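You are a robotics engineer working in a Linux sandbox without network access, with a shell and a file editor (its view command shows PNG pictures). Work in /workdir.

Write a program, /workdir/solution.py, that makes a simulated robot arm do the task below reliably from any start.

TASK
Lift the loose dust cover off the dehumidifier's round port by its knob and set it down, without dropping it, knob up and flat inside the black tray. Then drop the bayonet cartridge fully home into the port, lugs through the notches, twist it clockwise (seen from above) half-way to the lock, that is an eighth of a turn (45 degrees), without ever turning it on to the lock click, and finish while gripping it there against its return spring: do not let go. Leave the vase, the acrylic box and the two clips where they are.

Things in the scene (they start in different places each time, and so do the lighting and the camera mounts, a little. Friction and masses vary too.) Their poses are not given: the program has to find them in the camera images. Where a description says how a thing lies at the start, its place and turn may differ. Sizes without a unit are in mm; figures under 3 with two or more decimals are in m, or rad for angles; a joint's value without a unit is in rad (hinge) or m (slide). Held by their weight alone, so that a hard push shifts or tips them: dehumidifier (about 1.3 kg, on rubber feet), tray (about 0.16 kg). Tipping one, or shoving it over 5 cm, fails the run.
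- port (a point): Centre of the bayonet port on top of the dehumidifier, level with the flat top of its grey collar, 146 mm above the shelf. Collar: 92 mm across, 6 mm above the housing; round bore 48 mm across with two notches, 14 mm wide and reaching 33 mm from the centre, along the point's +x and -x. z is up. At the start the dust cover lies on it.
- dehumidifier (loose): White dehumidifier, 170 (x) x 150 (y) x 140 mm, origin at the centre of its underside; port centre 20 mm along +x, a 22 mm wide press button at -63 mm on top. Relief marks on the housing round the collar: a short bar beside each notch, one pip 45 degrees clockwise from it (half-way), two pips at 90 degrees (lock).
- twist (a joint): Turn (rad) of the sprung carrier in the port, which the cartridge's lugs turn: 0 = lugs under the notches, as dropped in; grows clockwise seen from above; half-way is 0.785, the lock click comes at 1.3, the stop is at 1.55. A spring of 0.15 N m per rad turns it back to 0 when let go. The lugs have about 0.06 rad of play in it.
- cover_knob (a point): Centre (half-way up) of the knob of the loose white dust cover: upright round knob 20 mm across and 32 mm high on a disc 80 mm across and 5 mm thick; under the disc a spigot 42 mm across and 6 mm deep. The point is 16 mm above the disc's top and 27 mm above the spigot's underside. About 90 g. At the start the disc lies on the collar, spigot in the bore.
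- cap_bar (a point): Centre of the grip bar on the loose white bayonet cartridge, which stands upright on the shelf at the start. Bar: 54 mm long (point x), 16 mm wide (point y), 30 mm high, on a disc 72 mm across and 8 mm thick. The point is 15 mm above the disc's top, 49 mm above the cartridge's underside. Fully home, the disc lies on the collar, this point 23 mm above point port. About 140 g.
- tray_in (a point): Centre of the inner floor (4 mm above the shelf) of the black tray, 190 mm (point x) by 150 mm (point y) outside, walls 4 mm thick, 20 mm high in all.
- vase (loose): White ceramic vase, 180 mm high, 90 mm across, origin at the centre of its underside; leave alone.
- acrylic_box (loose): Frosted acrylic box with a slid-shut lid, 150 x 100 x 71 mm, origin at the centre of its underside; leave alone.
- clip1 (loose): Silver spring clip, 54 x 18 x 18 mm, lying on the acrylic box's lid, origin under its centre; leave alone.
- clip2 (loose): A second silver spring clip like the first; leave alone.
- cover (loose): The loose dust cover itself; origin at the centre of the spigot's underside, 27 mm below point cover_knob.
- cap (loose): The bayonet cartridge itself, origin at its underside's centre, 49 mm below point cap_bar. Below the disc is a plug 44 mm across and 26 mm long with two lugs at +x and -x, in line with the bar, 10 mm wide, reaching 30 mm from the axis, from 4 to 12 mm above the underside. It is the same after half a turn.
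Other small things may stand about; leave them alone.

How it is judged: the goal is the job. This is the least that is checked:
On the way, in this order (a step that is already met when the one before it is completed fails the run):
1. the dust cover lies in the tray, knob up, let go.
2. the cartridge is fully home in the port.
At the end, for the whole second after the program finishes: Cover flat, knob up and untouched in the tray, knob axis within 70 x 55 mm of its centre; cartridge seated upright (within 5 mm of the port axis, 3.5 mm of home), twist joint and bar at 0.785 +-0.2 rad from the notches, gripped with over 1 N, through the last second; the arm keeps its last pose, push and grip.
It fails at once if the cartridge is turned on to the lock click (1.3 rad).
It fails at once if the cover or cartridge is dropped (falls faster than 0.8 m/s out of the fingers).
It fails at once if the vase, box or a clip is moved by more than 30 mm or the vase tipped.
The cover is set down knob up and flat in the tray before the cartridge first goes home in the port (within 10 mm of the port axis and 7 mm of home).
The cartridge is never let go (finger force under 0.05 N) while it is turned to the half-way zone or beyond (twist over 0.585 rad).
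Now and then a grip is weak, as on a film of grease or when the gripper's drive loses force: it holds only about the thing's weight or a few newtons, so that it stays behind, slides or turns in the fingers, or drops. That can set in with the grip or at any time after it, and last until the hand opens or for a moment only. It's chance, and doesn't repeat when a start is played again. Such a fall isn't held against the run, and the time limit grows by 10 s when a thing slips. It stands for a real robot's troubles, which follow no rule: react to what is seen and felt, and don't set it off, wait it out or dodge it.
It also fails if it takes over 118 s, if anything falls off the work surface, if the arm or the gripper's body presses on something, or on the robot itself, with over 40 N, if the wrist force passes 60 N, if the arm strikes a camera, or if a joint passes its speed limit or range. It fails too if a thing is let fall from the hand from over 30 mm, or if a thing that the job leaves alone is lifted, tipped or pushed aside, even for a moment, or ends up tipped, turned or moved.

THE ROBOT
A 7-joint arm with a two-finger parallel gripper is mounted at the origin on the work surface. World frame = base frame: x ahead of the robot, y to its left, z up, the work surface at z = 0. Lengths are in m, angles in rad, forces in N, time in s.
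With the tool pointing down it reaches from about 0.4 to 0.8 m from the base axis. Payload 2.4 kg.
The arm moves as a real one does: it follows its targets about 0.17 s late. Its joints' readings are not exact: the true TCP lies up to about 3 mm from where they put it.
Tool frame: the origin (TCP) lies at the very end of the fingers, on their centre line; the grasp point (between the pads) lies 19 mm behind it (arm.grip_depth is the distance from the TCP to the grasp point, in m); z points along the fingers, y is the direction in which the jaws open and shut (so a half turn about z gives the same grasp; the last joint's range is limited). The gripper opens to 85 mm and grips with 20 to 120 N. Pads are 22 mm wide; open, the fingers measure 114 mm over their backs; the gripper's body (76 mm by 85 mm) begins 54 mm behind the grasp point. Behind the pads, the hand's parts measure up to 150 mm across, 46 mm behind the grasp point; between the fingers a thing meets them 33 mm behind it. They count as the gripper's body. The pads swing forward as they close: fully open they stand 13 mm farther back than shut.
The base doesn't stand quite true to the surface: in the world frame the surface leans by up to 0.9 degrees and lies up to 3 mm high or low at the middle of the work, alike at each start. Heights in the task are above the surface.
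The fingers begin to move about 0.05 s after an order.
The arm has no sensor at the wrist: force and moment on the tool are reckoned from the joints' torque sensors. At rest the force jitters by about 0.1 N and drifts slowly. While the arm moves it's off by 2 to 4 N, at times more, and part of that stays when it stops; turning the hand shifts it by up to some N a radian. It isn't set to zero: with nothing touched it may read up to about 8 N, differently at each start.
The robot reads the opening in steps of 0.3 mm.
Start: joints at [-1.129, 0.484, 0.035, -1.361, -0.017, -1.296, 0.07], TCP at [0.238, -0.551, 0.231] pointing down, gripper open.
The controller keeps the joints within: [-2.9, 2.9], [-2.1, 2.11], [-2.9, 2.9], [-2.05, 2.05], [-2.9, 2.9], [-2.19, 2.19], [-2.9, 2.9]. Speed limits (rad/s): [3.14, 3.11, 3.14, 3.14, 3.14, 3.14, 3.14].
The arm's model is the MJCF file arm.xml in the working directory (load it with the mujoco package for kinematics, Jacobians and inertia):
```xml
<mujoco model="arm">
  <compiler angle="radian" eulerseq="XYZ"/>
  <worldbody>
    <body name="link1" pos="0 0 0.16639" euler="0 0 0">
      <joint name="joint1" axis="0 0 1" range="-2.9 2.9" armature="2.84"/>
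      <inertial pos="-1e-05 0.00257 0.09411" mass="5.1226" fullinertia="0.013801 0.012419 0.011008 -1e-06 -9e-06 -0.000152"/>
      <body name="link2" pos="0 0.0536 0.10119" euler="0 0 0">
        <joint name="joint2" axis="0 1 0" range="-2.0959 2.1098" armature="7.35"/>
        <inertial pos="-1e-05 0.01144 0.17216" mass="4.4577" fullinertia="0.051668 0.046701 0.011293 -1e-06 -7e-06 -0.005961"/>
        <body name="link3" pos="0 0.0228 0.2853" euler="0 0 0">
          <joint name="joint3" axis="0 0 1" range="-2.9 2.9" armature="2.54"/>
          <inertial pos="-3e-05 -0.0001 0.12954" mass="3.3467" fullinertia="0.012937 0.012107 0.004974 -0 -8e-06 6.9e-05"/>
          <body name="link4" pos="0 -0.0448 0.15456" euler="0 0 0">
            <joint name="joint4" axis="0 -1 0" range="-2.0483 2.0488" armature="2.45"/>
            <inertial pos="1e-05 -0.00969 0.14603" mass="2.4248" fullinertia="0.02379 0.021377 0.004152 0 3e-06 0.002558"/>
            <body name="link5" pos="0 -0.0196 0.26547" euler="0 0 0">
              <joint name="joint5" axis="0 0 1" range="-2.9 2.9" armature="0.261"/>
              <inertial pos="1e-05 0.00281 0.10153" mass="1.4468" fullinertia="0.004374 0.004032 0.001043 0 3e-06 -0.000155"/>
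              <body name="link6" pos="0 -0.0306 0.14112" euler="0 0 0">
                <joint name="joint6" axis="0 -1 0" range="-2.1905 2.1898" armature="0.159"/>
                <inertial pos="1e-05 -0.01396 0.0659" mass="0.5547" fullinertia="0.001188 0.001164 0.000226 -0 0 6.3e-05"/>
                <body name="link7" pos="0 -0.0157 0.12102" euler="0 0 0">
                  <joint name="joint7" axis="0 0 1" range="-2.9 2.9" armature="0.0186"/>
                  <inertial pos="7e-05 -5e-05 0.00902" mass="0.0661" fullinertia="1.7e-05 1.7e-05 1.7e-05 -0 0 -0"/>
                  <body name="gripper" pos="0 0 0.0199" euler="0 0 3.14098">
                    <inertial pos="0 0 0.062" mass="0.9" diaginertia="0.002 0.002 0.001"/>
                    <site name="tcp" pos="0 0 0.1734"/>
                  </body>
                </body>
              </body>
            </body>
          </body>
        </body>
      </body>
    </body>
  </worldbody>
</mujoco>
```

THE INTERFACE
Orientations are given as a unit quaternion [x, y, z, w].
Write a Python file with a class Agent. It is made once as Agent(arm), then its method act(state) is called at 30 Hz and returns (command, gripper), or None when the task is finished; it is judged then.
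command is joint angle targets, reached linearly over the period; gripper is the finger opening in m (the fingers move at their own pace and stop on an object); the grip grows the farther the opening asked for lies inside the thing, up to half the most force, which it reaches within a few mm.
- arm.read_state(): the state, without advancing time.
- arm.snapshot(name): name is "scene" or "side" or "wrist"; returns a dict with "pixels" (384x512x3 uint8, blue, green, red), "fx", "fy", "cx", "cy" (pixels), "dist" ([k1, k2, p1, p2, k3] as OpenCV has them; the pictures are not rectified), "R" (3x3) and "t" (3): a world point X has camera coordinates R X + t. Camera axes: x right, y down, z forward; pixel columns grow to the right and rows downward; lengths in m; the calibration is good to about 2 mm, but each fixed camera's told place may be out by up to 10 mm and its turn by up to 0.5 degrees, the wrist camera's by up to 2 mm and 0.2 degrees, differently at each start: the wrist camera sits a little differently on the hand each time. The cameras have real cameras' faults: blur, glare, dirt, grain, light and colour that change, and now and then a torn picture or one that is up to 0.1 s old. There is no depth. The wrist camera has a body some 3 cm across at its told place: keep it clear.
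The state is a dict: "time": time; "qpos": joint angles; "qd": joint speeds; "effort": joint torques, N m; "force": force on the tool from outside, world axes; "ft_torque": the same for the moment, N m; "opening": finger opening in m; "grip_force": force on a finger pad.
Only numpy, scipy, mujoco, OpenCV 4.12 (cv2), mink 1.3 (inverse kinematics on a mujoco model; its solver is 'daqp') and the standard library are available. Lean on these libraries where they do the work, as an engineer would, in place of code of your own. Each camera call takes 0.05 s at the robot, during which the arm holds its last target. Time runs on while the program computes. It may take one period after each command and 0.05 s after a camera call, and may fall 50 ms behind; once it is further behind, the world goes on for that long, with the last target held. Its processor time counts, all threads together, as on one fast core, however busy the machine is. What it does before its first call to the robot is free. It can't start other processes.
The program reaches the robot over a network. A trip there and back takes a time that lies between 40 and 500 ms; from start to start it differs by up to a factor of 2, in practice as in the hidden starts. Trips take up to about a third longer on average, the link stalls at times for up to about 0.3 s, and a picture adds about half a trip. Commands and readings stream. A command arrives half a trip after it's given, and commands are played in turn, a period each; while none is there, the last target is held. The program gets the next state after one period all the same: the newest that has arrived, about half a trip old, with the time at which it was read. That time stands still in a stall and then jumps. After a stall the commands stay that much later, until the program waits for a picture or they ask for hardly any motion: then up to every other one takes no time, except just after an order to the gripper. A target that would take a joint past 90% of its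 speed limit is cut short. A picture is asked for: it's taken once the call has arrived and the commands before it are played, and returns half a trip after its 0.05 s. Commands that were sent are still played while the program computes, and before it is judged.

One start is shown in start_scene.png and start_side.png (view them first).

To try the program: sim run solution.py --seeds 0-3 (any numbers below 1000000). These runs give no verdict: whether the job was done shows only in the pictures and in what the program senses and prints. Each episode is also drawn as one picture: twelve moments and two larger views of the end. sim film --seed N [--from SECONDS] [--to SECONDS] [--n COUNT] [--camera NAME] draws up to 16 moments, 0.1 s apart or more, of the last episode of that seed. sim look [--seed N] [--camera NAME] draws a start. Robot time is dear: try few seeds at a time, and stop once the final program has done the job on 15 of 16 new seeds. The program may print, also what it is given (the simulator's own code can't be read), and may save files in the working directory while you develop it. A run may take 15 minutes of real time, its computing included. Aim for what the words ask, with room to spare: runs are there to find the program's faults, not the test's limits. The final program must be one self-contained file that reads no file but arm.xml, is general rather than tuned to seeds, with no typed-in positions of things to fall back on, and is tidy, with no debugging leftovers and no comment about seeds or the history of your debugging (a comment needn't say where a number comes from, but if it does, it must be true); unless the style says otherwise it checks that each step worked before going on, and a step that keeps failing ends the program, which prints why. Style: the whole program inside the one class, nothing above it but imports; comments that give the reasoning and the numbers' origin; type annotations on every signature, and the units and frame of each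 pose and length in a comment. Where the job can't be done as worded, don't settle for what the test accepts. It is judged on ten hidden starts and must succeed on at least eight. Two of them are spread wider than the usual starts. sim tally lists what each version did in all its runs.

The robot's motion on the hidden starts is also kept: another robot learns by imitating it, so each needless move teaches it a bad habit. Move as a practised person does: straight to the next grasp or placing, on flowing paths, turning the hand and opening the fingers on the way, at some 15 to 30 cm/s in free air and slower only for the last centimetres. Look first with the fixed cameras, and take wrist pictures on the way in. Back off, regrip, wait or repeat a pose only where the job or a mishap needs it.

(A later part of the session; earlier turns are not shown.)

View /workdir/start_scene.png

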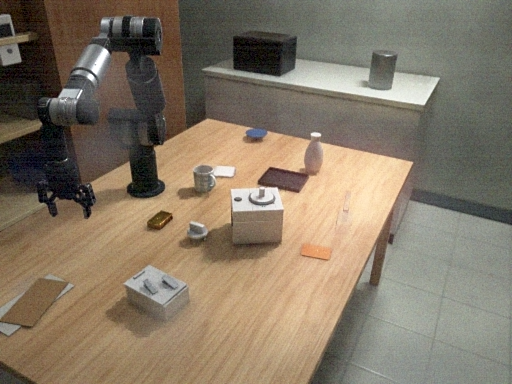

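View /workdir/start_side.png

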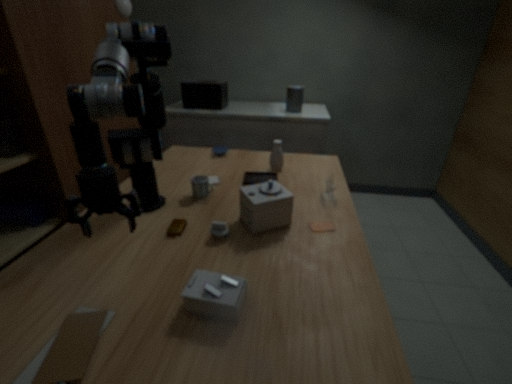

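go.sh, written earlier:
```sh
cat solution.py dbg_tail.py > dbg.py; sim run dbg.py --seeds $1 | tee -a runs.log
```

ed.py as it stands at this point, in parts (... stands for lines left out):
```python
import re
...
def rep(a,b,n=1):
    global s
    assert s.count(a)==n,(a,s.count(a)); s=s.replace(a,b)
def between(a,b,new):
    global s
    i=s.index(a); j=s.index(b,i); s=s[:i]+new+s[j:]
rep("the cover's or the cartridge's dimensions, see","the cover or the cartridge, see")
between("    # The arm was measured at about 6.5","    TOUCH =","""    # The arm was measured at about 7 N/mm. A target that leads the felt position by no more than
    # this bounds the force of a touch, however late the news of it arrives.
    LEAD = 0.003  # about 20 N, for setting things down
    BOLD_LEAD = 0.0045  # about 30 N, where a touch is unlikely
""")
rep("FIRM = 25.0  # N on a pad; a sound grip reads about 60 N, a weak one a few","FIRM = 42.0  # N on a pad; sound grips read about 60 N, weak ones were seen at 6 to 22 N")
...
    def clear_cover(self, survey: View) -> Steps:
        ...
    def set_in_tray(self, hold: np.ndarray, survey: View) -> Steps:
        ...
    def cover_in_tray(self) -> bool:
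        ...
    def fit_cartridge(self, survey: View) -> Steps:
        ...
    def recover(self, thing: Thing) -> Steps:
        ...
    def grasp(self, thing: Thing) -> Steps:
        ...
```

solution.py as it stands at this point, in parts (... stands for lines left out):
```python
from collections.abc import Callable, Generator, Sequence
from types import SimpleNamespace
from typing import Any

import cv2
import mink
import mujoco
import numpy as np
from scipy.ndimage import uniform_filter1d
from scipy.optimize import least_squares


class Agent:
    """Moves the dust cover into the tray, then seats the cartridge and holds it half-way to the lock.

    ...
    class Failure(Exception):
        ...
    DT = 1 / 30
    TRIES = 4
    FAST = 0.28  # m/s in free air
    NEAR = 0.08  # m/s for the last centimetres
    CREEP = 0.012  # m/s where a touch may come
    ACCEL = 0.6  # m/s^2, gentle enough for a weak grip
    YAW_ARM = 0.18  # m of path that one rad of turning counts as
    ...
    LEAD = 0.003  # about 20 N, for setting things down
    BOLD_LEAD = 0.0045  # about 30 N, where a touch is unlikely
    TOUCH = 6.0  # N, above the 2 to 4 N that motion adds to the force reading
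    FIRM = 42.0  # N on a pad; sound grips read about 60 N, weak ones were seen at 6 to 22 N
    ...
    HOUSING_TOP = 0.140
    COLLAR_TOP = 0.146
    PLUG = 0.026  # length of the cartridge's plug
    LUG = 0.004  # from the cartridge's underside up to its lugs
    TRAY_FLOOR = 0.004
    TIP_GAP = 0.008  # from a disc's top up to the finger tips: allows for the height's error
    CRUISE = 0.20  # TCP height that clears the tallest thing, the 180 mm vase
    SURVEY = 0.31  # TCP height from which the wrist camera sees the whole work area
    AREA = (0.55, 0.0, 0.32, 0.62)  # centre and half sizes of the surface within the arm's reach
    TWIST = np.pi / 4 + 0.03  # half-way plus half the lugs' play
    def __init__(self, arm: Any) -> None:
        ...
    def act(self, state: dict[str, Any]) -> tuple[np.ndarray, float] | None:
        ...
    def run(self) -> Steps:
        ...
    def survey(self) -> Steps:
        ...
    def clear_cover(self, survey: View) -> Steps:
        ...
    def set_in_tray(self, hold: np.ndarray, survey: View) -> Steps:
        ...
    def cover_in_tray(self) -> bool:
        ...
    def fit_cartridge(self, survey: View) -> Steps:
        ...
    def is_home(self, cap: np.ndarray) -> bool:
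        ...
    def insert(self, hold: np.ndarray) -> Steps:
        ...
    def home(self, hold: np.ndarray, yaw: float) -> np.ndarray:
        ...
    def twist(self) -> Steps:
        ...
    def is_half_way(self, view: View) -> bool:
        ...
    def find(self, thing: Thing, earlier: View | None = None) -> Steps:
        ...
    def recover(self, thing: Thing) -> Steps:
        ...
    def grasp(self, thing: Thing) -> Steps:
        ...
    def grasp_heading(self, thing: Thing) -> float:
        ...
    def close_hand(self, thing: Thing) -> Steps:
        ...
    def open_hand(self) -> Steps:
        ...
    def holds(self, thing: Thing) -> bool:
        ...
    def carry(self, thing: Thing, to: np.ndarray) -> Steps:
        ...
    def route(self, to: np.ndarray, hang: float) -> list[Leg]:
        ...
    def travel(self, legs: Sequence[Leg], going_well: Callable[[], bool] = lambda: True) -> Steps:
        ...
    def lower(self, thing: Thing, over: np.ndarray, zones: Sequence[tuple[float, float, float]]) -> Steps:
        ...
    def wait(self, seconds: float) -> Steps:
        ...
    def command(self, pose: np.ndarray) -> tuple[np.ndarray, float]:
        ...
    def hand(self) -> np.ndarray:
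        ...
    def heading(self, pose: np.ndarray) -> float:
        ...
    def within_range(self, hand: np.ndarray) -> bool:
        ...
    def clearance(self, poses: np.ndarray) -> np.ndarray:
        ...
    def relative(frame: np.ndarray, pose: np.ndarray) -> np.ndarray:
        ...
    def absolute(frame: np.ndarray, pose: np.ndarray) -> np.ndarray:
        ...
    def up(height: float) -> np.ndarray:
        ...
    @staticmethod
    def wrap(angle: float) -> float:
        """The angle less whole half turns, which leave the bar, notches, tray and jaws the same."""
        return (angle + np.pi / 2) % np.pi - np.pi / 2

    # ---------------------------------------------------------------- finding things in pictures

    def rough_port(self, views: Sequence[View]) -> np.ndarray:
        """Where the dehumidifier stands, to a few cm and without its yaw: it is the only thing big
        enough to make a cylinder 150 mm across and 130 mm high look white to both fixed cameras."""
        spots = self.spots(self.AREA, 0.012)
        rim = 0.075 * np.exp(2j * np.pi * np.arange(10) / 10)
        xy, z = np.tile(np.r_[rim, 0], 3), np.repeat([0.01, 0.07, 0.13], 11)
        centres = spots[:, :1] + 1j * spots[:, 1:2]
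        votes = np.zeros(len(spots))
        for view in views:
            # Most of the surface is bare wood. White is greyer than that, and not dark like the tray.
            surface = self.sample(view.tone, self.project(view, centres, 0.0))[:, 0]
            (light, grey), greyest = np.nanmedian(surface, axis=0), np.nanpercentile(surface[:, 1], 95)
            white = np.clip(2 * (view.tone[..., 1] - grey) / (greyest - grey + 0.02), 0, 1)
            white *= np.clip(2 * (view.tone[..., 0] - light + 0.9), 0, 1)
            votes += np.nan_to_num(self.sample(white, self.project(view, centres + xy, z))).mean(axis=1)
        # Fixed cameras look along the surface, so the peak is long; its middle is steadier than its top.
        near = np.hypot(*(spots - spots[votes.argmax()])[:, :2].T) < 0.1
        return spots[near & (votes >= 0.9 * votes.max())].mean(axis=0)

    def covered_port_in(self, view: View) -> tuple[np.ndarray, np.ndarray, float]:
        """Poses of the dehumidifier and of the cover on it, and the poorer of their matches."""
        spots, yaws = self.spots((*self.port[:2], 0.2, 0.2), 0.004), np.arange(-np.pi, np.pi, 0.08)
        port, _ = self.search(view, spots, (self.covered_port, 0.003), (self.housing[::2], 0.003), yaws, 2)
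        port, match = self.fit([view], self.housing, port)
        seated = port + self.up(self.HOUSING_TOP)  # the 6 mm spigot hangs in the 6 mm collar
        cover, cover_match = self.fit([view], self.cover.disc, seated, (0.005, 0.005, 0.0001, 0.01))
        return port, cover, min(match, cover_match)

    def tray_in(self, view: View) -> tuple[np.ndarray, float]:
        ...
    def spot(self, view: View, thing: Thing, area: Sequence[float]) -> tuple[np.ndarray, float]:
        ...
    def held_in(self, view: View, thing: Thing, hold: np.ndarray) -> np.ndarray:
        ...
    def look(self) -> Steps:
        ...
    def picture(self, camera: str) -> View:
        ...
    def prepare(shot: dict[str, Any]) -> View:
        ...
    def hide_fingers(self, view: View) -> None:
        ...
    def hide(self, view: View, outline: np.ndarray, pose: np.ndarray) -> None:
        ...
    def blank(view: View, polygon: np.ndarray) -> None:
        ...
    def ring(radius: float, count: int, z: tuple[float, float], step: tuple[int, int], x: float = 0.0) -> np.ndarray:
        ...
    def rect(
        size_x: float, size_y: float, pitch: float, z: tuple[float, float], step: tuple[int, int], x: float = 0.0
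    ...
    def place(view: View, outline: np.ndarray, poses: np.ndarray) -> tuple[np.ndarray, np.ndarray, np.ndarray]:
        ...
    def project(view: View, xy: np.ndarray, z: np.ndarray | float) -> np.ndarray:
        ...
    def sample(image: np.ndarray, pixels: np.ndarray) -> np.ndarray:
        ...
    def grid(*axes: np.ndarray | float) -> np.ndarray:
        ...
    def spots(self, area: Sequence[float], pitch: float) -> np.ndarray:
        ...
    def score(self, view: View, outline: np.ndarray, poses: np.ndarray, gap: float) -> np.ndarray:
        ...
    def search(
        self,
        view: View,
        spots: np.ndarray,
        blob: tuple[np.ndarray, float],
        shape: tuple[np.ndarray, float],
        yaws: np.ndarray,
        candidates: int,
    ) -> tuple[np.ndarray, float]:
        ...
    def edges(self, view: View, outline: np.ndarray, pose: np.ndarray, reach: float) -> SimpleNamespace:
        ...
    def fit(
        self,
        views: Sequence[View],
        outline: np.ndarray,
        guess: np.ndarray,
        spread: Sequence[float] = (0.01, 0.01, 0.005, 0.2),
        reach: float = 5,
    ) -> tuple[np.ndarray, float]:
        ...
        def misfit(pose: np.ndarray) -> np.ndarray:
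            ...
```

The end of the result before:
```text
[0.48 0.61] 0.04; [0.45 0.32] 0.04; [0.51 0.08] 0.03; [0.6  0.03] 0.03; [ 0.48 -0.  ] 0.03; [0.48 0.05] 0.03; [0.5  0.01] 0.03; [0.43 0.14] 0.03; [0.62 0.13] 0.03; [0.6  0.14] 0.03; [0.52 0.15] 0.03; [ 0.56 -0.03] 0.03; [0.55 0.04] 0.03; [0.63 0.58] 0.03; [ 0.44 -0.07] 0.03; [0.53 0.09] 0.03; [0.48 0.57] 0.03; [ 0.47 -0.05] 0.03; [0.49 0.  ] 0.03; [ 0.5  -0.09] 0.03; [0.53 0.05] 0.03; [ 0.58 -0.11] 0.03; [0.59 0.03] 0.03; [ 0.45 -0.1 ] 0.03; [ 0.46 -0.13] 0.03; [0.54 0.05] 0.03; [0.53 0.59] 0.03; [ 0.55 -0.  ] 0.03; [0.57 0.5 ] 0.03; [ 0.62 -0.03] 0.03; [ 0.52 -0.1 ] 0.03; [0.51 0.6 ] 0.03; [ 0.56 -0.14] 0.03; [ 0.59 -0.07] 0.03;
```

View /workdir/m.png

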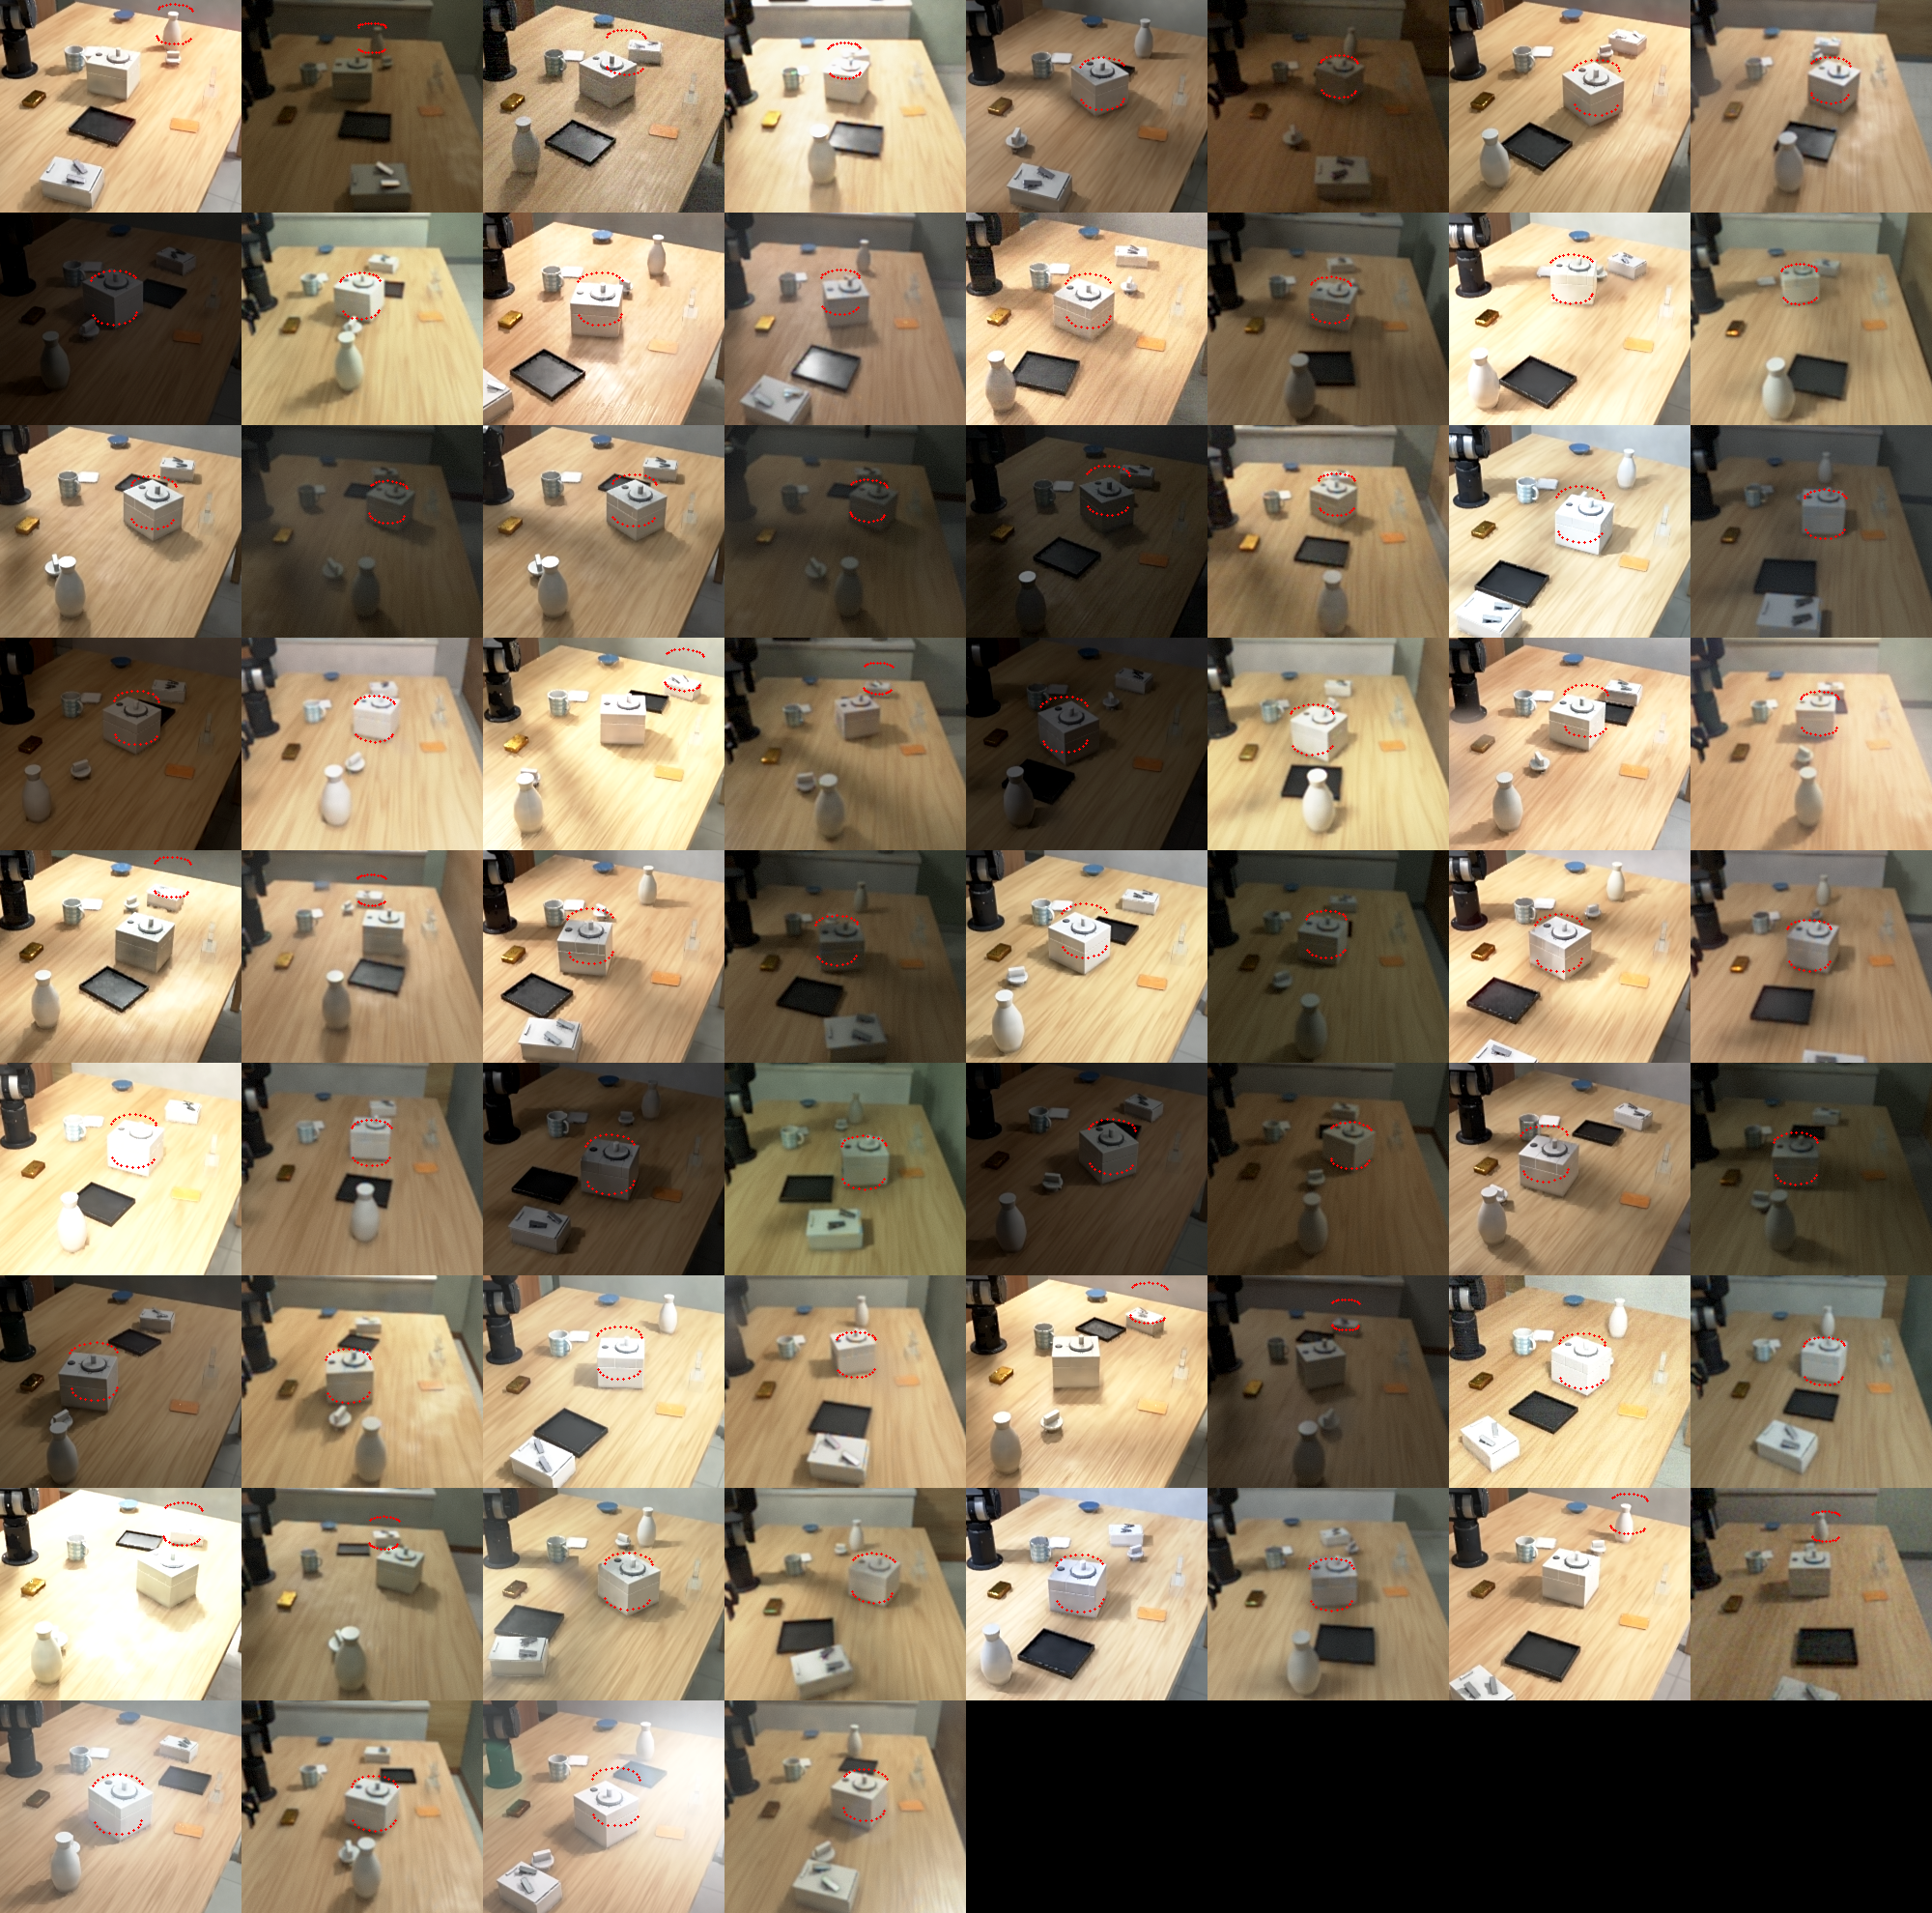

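```bash
cd /workdir; cat > ed3.py <<'E'
exec(open('ed.py').read().split('rep("the cover')[0])
between("    def rough_port(","    def covered_port_in(",'''    def rough_port(self, views: Sequence[View]) -> np.ndarray:
        """Where the dehumidifier stands, to a few cm and without its yaw. In these small, far views
        each cue alone is fooled at times, so its outline, its collar and its white top all vote."""
        pitch = 0.012
        spots = self.spots(self.AREA, pitch)
        shape = (len(np.unique(spots[:, 0])), -1)
        centres = spots[:, :1] + 1j * spots[:, 1:2]
        top = centres + np.outer([0.03, 0.06], np.exp(2j * np.pi * np.arange(8) / 8)).ravel()
        block = self.rect(0.17, 0.15, 0.04, (self.HOUSING_TOP, 0), (0, 1))
        votes = 0
        for view in views:
            yaws = np.arange(0, np.pi, 0.26)
            outline = np.max([self.score(view, block, spots + [0, 0, 0, yaw], 0.012) for yaw in yaws], axis=0)
            collar = self.score(view, self.covered_port, spots, 0.006)
            # Most of the surface is bare wood; the top is brighter and greyer than that.
            wood = np.nanmedian(self.sample(view.tone, self.project(view, centres, 0.0)), axis=0)
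            white = np.tanh((self.sample(view.tone, self.project(view, top, self.HOUSING_TOP)) - wood) / 0.2)
            white = np.nan_to_num(white).mean(axis=(1, 2))
            # Each vote is spread, as a camera's told pose may be 2 cm out here, and the collar is off centre.
            votes += maximum_filter((outline + 0.4 * white).reshape(shape), 3)
            votes += 0.5 * maximum_filter(collar.reshape(shape), 5)
        return spots[uniform_filter(votes, 3).argmax()]

''')
rep("import uniform_filter1d","import maximum_filter, uniform_filter, uniform_filter1d")
rep("""        pitch = 0.012
        spots = self.spots(self.AREA, pitch)
        shape""","""        spots = self.spots(self.AREA, 0.012)
        shape""")
rep("""        votes = 0
        for view in views:
            yaws = np.arange(0, np.pi, 0.26)
""","""        yaws, votes = np.arange(0, np.pi, 0.26), 0
        for view in views:
""")
open('solution.py','w').write(s)
E
python ed3.py; python - <<'E'
import re
s=open('/workdir/solution.py').read().replace("        return spots[uniform_filter(votes, 3).argmax()]","        votes=uniform_filter(votes, 3).ravel(); b=spots[votes.argmax()]; print(round(votes.max(),2),round(votes[np.hypot(*(spots-b)[:,:2].T)>.12].max(),2),end=' '); return b")
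open('/workdir/tmpsol.py','w').write(s)
E
sed 's/^ims=\[\]/import tmpsol; A=tmpsol.Agent(None); ims=[]/; s/end=.; .//' fx2.py > fx3.py; python fx3.py
```

View /workdir/m.png

```text
2.21 1.4 [0.46 0.05] 0.36
1.87 1.19 [0.49 0.08] 0.25
2.87 1.5 [0.52 0.06] 0.29
2.65 1.3 [ 0.61 -0.02] 0.28
2.71 1.64 [ 0.48 -0.01] 0.39
2.2 1.1 [ 0.52 -0.03] 0.34
2.52 1.53 [ 0.52 -0.04] 0.36
1.87 1.16 [0.45 0.14] 0.36
2.06 1.46 [0.64 0.08] 0.27
2.17 1.57 [0.64 0.08] 0.29
2.04 1.55 [0.55 0.05] 0.31
1.94 1.48 [ 0.59 -0.07] 0.26
2.11 1.57 [ 0.57 -0.02] 0.35
2.02 1.09 [0.57 0.04] 0.4
2.66 1.44 [ 0.48 -0.1 ] 0.41
1.98 1.2 [0.54 0.02] 0.41
2.02 1.5 [0.6 0. ] 0.41
2.09 1.39 [ 0.49 -0.12] 0.33
2.36 1.31 [ 0.51 -0.07] 0.39
2.63 1.32 [ 0.52 -0.1 ] 0.34
1.89 1.34 [0.55 0.  ] 0.29
2.78 1.7 [ 0.59 -0.13] 0.29
2.61 1.62 [0.59 0.02] 0.27
1.96 1.43 [ 0.48 -0.15] 0.26
2.22 1.53 [ 0.48 -0.18] 0.29
1.81 1.31 [0.53 0.06] 0.29
2.22 1.22 [ 0.48 -0.04] 0.27
2.57 1.51 [ 0.57 -0.02] 0.27
1.6 1.14 [0.67 0.04] 0.31
2.36 1.28 [ 0.63 -0.04] 0.44
2.28 1.38 [ 0.53 -0.1 ] 0.44
2.14 1.22 [ 0.53 -0.04] 0.42
2.23 1.21 [ 0.57 -0.15] 0.33
1.75 1.03 [ 0.6  -0.18] 0.32
```

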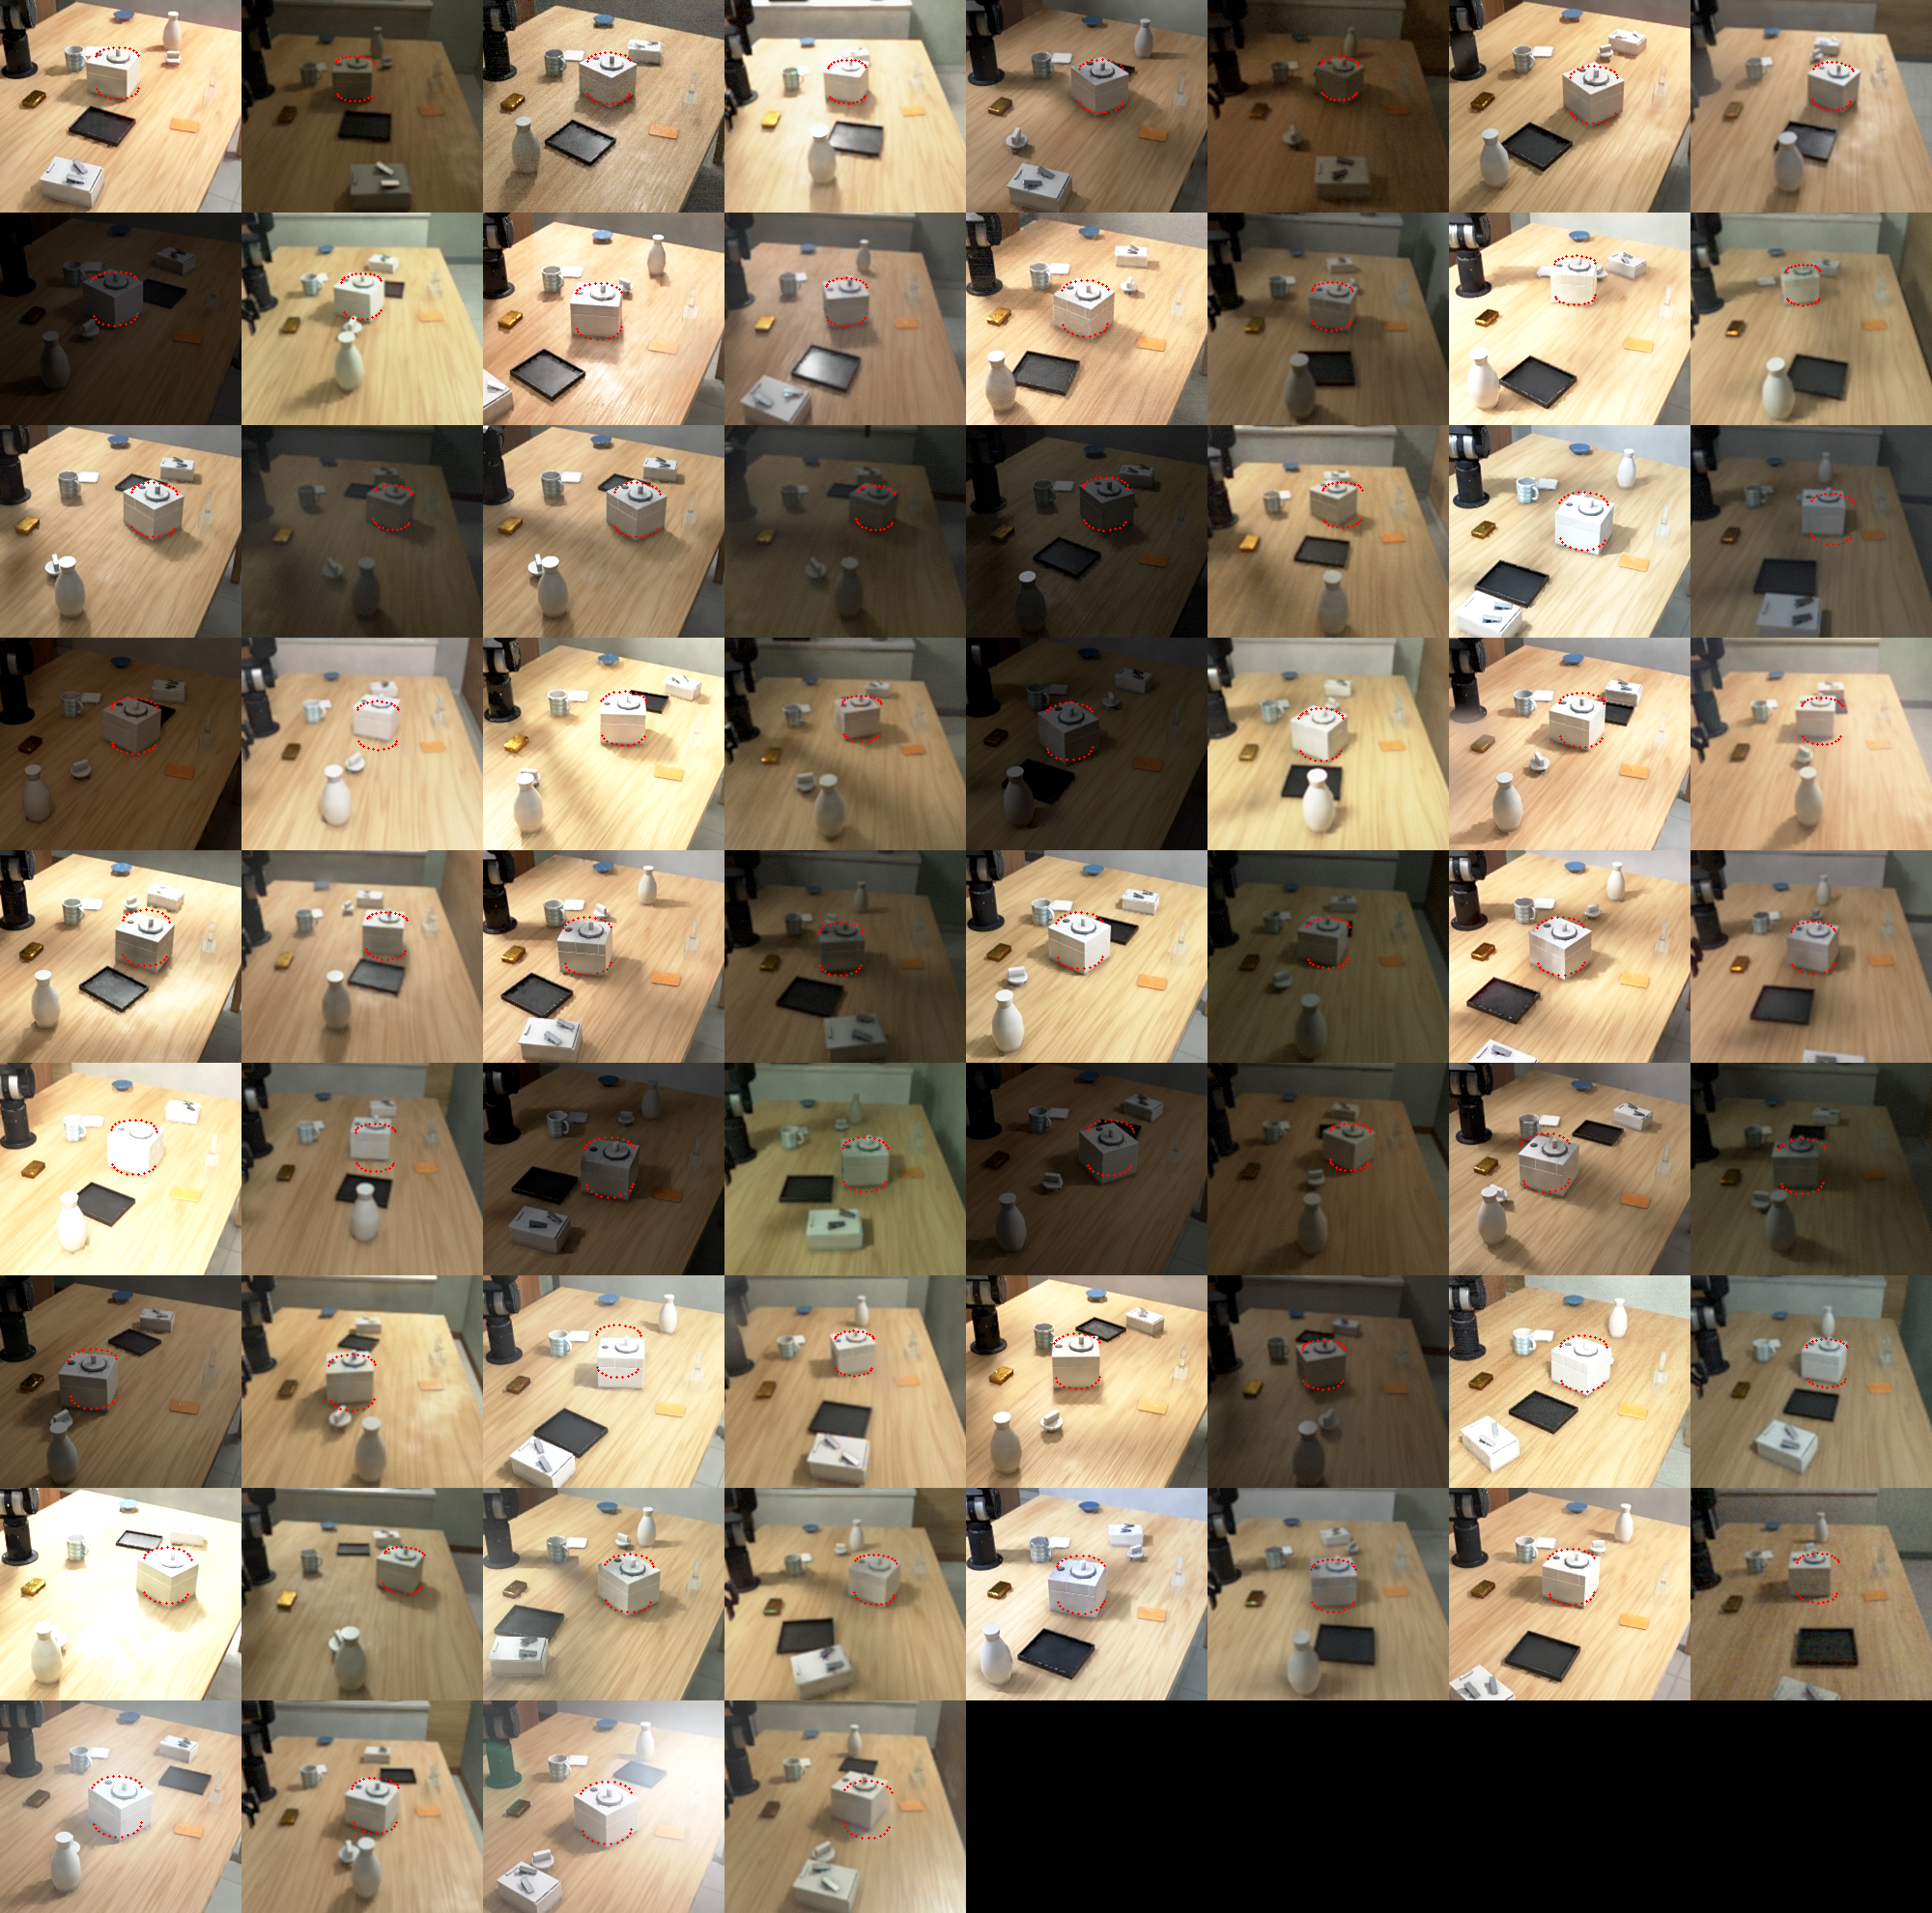

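```bash
cd /workdir; sh go.sh 6-11 | grep -v drawn
```

```text
seed 6: ran (26.28 s, 0.28 s of it while the program computed)
  peaks (forces smoothed over 0.04 s; joint_speed as a share of its limit): {'wrist_N': 12.78, 'joint_speed': 0.26}
  printed:
    TAG 468199567
       gap 0.0
    6.2 grasp n40 #[3] [541.16 -60.45 138.79  -0.  ] 1.00 [ -0.9  -1.2 -19.4]
       slide 0.0 grip 59
    8.9 set_in_tray n46 #[2, 4] [ 538.26 -360.1    -1.74    0.18] 0.79 
    10.3 TOUCH 1.2
    14.9 find n68 #[2, 6] [580.64 247.68  -2.59   1.76] 0.81 
       gap 0.234
    17.1 grasp n40 #[7] [581.97 247.93  -2.16   1.76] 0.88 [ -0.   -0.8 -42.4]
       slide 1.5 grip 61
    20.1 insert n92 #[8] [539.98 -59.44  -1.7   -0.14] 0.73 [  -1.2   -2.  -214.3]
    23.1 TOUCH 0.3
       slide 2.5 grip 61
    24.9 is_half_way n40 #[9] [539.12 -58.2  118.95  -0.96] 1.00 [ -0.9  -1.2 -42.3]
    24.9 is_half_way n92 #[9] [540.34 -58.44  -1.37  -0.16] 0.75 [   0.    -0.3 -162.6]
    Done: cover in the tray, cartridge held half-way to the lock.
seed 7: ran (26.55 s, 0.21 s of it while the program computed)
  peaks (forces smoothed over 0.04 s; joint_speed as a share of its limit): {'wrist_N': 21.89, 'joint_speed': 0.5}
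  printed:
    TAG 467893187
       gap 0.0
    6.5 grasp n40 #[3] [500.21 -28.12 139.53  -0.  ] 1.00 [  0.   0. -19.]
       slide 0.0 grip 59
    10.6 TOUCH 1.1
    14.6 find n68 #[2, 6] [ 472.23 -195.46   -3.62    1.37] 0.96 
       gap 0.092
    16.8 grasp n40 #[7] [ 473.   -195.15   -2.44    1.37] 1.00 [  0.7  -0.2 -41.6]
       slide 1.5 grip 60
    19.8 insert n92 #[8] [499.8  -28.6   -1.35  -0.32] 0.98 [   0.7   -0.1 -213.6]
    23.2 TOUCH -1.1
       slide 0.0 grip 60
    25.1 is_half_way n40 #[9] [499.58 -28.87 118.38  -1.13] 1.00 [  0.3   0.1 -41. ]
    25.1 is_half_way n92 #[9] [499.42 -28.46  -2.15  -0.32] 0.87 [  -0.1    0.2 -161.5]
    Done: cover in the tray, cartridge held half-way to the lock.
seed 8: ran (30.64 s, 0.19 s of it while the program computed)
  peaks (forces smoothed over 0.04 s; joint_speed as a share of its limit): {'wrist_N': 25.26, 'joint_speed': 0.28}
  printed:
    TAG 467406383
       gap 0.0
    7.4 grasp n40 #[3] [443.62 157.26 138.5    0.  ] 1.00 [ -0.5  -0.1 -19.5]
       slide 0.0 grip 59
    11.0 set_in_tray n46 #[2, 4] [ 580.53 -370.22   -0.32    3.03] 0.72 
    13.0 TOUCH -1.0
    18.2 find n68 #[2, 6] [451.43 337.    -2.54   1.56] 0.95 
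       gap 0.091
    20.4 grasp n40 #[7] [451.64 336.66  -2.66   1.56] 0.79 [ -0.8   0.1 -42.9]
       slide -4.5 grip 60
    23.4 insert n92 #[8] [442.56 156.24  -2.97   0.35] 0.78 [  -2.2   -0.7 -215.9]
    27.3 TOUCH -3.7
       slide 0.5 grip 60
    29.2 is_half_way n40 #[9] [442.75 156.95 118.22  -0.46] 1.00 [ -0.7  -0.1 -42.6]
    29.2 is_half_way n92 #[9] [443.35 157.46  -0.99   0.35] 0.78 [  -0.4    0.6 -161.8]
    Done: cover in the tray, cartridge held half-way to the lock.
seed 9: ran (25.1 s, 0.22 s of it while the program computed)
  peaks (forces smoothed over 0.04 s; joint_speed as a share of its limit): {'wrist_N': 26.33, 'joint_speed': 0.33}
  printed:
    TAG 467997709
       gap 0.0
    6.2 grasp n40 #[3] [541.06 -40.46 138.31  -0.  ] 1.00 [ -1.3  -1.3 -19.7]
       slide -0.5 grip 59
    10.3 TOUCH 2.5
    14.5 find n68 #[2, 6] [505.93 232.45  -1.78   2.85] 0.92 
       gap 0.193
    16.6 grasp n40 #[7] [505.63 231.01  -4.18  -0.29] 0.79 [ -0.5  -1.7 -45.2]
       slide 4.5 grip 60
    19.1 insert n92 #[8] [541.77 -38.82  -2.7    0.34] 0.88 [  -0.6   -1.9 -217.8]
    21.9 TOUCH 3.3
       slide 4.0 grip 60
    23.7 is_half_way n40 #[9] [539.17 -38.75 117.4   -0.48] 0.92 [ -1.3  -1.7 -44. ]
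    23.7 is_half_way n92 #[9] [540.06 -38.34  -1.56   0.34] 0.65 [  -0.7   -0.9 -163. ]
    Done: cover in the tray, cartridge held half-way to the lock.
seed 10: ran (28.37 s, 0.22 s of it while the program computed)
  peaks (forces smoothed over 0.04 s; joint_speed as a share of its limit): {'wrist_N': 24.25, 'joint_speed': 0.26}
  printed:
    TAG 547005151
    4.7 spot n68 #[2] [ 468.55 -341.45   -0.08    2.3 ] 0.72 
    4.7 spot n68 #[2] [603.14 147.01 129.18   2.54] 0.44 
       gap 0.0
    7.2 grasp n40 #[3] [649.06  53.86 136.16  -0.  ] 1.00 [ -0.9   0.7 -19.9]
       slide 0.0 grip 59
    9.9 set_in_tray n46 #[2, 4] [481.83 316.94  -3.64   3.08] 0.75 
    11.8 TOUCH 0.7
    16.5 find n68 #[2, 6] [ 466.02 -346.88   -5.13    2.3 ] 0.88 
       gap 0.365
    18.8 grasp n40 #[7] [ 467.47 -347.79   -4.18   -0.84] 0.92 [  1.1   0.5 -41.9]
       slide 0.5 grip 65
    22.0 insert n92 #[8] [648.71  53.84  -4.83  -0.42] 0.80 [   0.1    1.1 -214.5]
    24.9 TOUCH 2.9
       slide 1.5 grip 65
    26.9 is_half_way n40 #[9] [648.92  54.85 115.85  -1.23] 1.00 [ -0.1   0.7 -44.3]
    26.9 is_half_way n92 #[9] [650.64  53.82  -3.99  -0.43] 0.74 [   1.4    2.  -164.2]
    Done: cover in the tray, cartridge held half-way to the lock.
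seed 11: ran (28.12 s, 0.2 s of it while the program computed)
  peaks (forces smoothed over 0.04 s; joint_speed as a share of its limit): {'wrist_N': 27.61, 'joint_speed': 0.25}
  printed:
    TAG 548137212
    4.7 spot n68 #[2] [ 475.38 -400.95   -0.17    2.63] 0.75 
       gap 0.0
    7.2 grasp n40 #[3] [521.64  86.46 138.08   0.  ] 1.00 [ -0.2  -1.2 -19. ]
       slide 0.0 grip 59
    11.1 TOUCH 3.9
    16.0 find n68 #[2, 6] [ 474.32 -403.     -1.97    2.62] 0.83 
       gap 0.397
    18.3 grasp n40 #[7] [ 473.8  -404.32   -4.71   -0.52] 0.74 [ -0.3  -1.2 -45.6]
       slide 5.0 grip 61
    21.7 insert n92 #[8] [519.94  88.65  -3.12  -0.55] 0.86 [  -2.6   -0.2 -217.7]
    24.7 TOUCH 2.9
       slide 4.0 grip 61
    26.7 is_half_way n40 #[9] [520.09  91.2  117.25  -1.38] 1.00 [ -1.   -1.  -43.5]
    26.7 is_half_way n92 #[9] [521.1   90.27  -1.81  -0.56] 0.86 [   0.2   -0.2 -162.6]
    Done: cover in the tray, cartridge held half-way to the lock.
6 run
```

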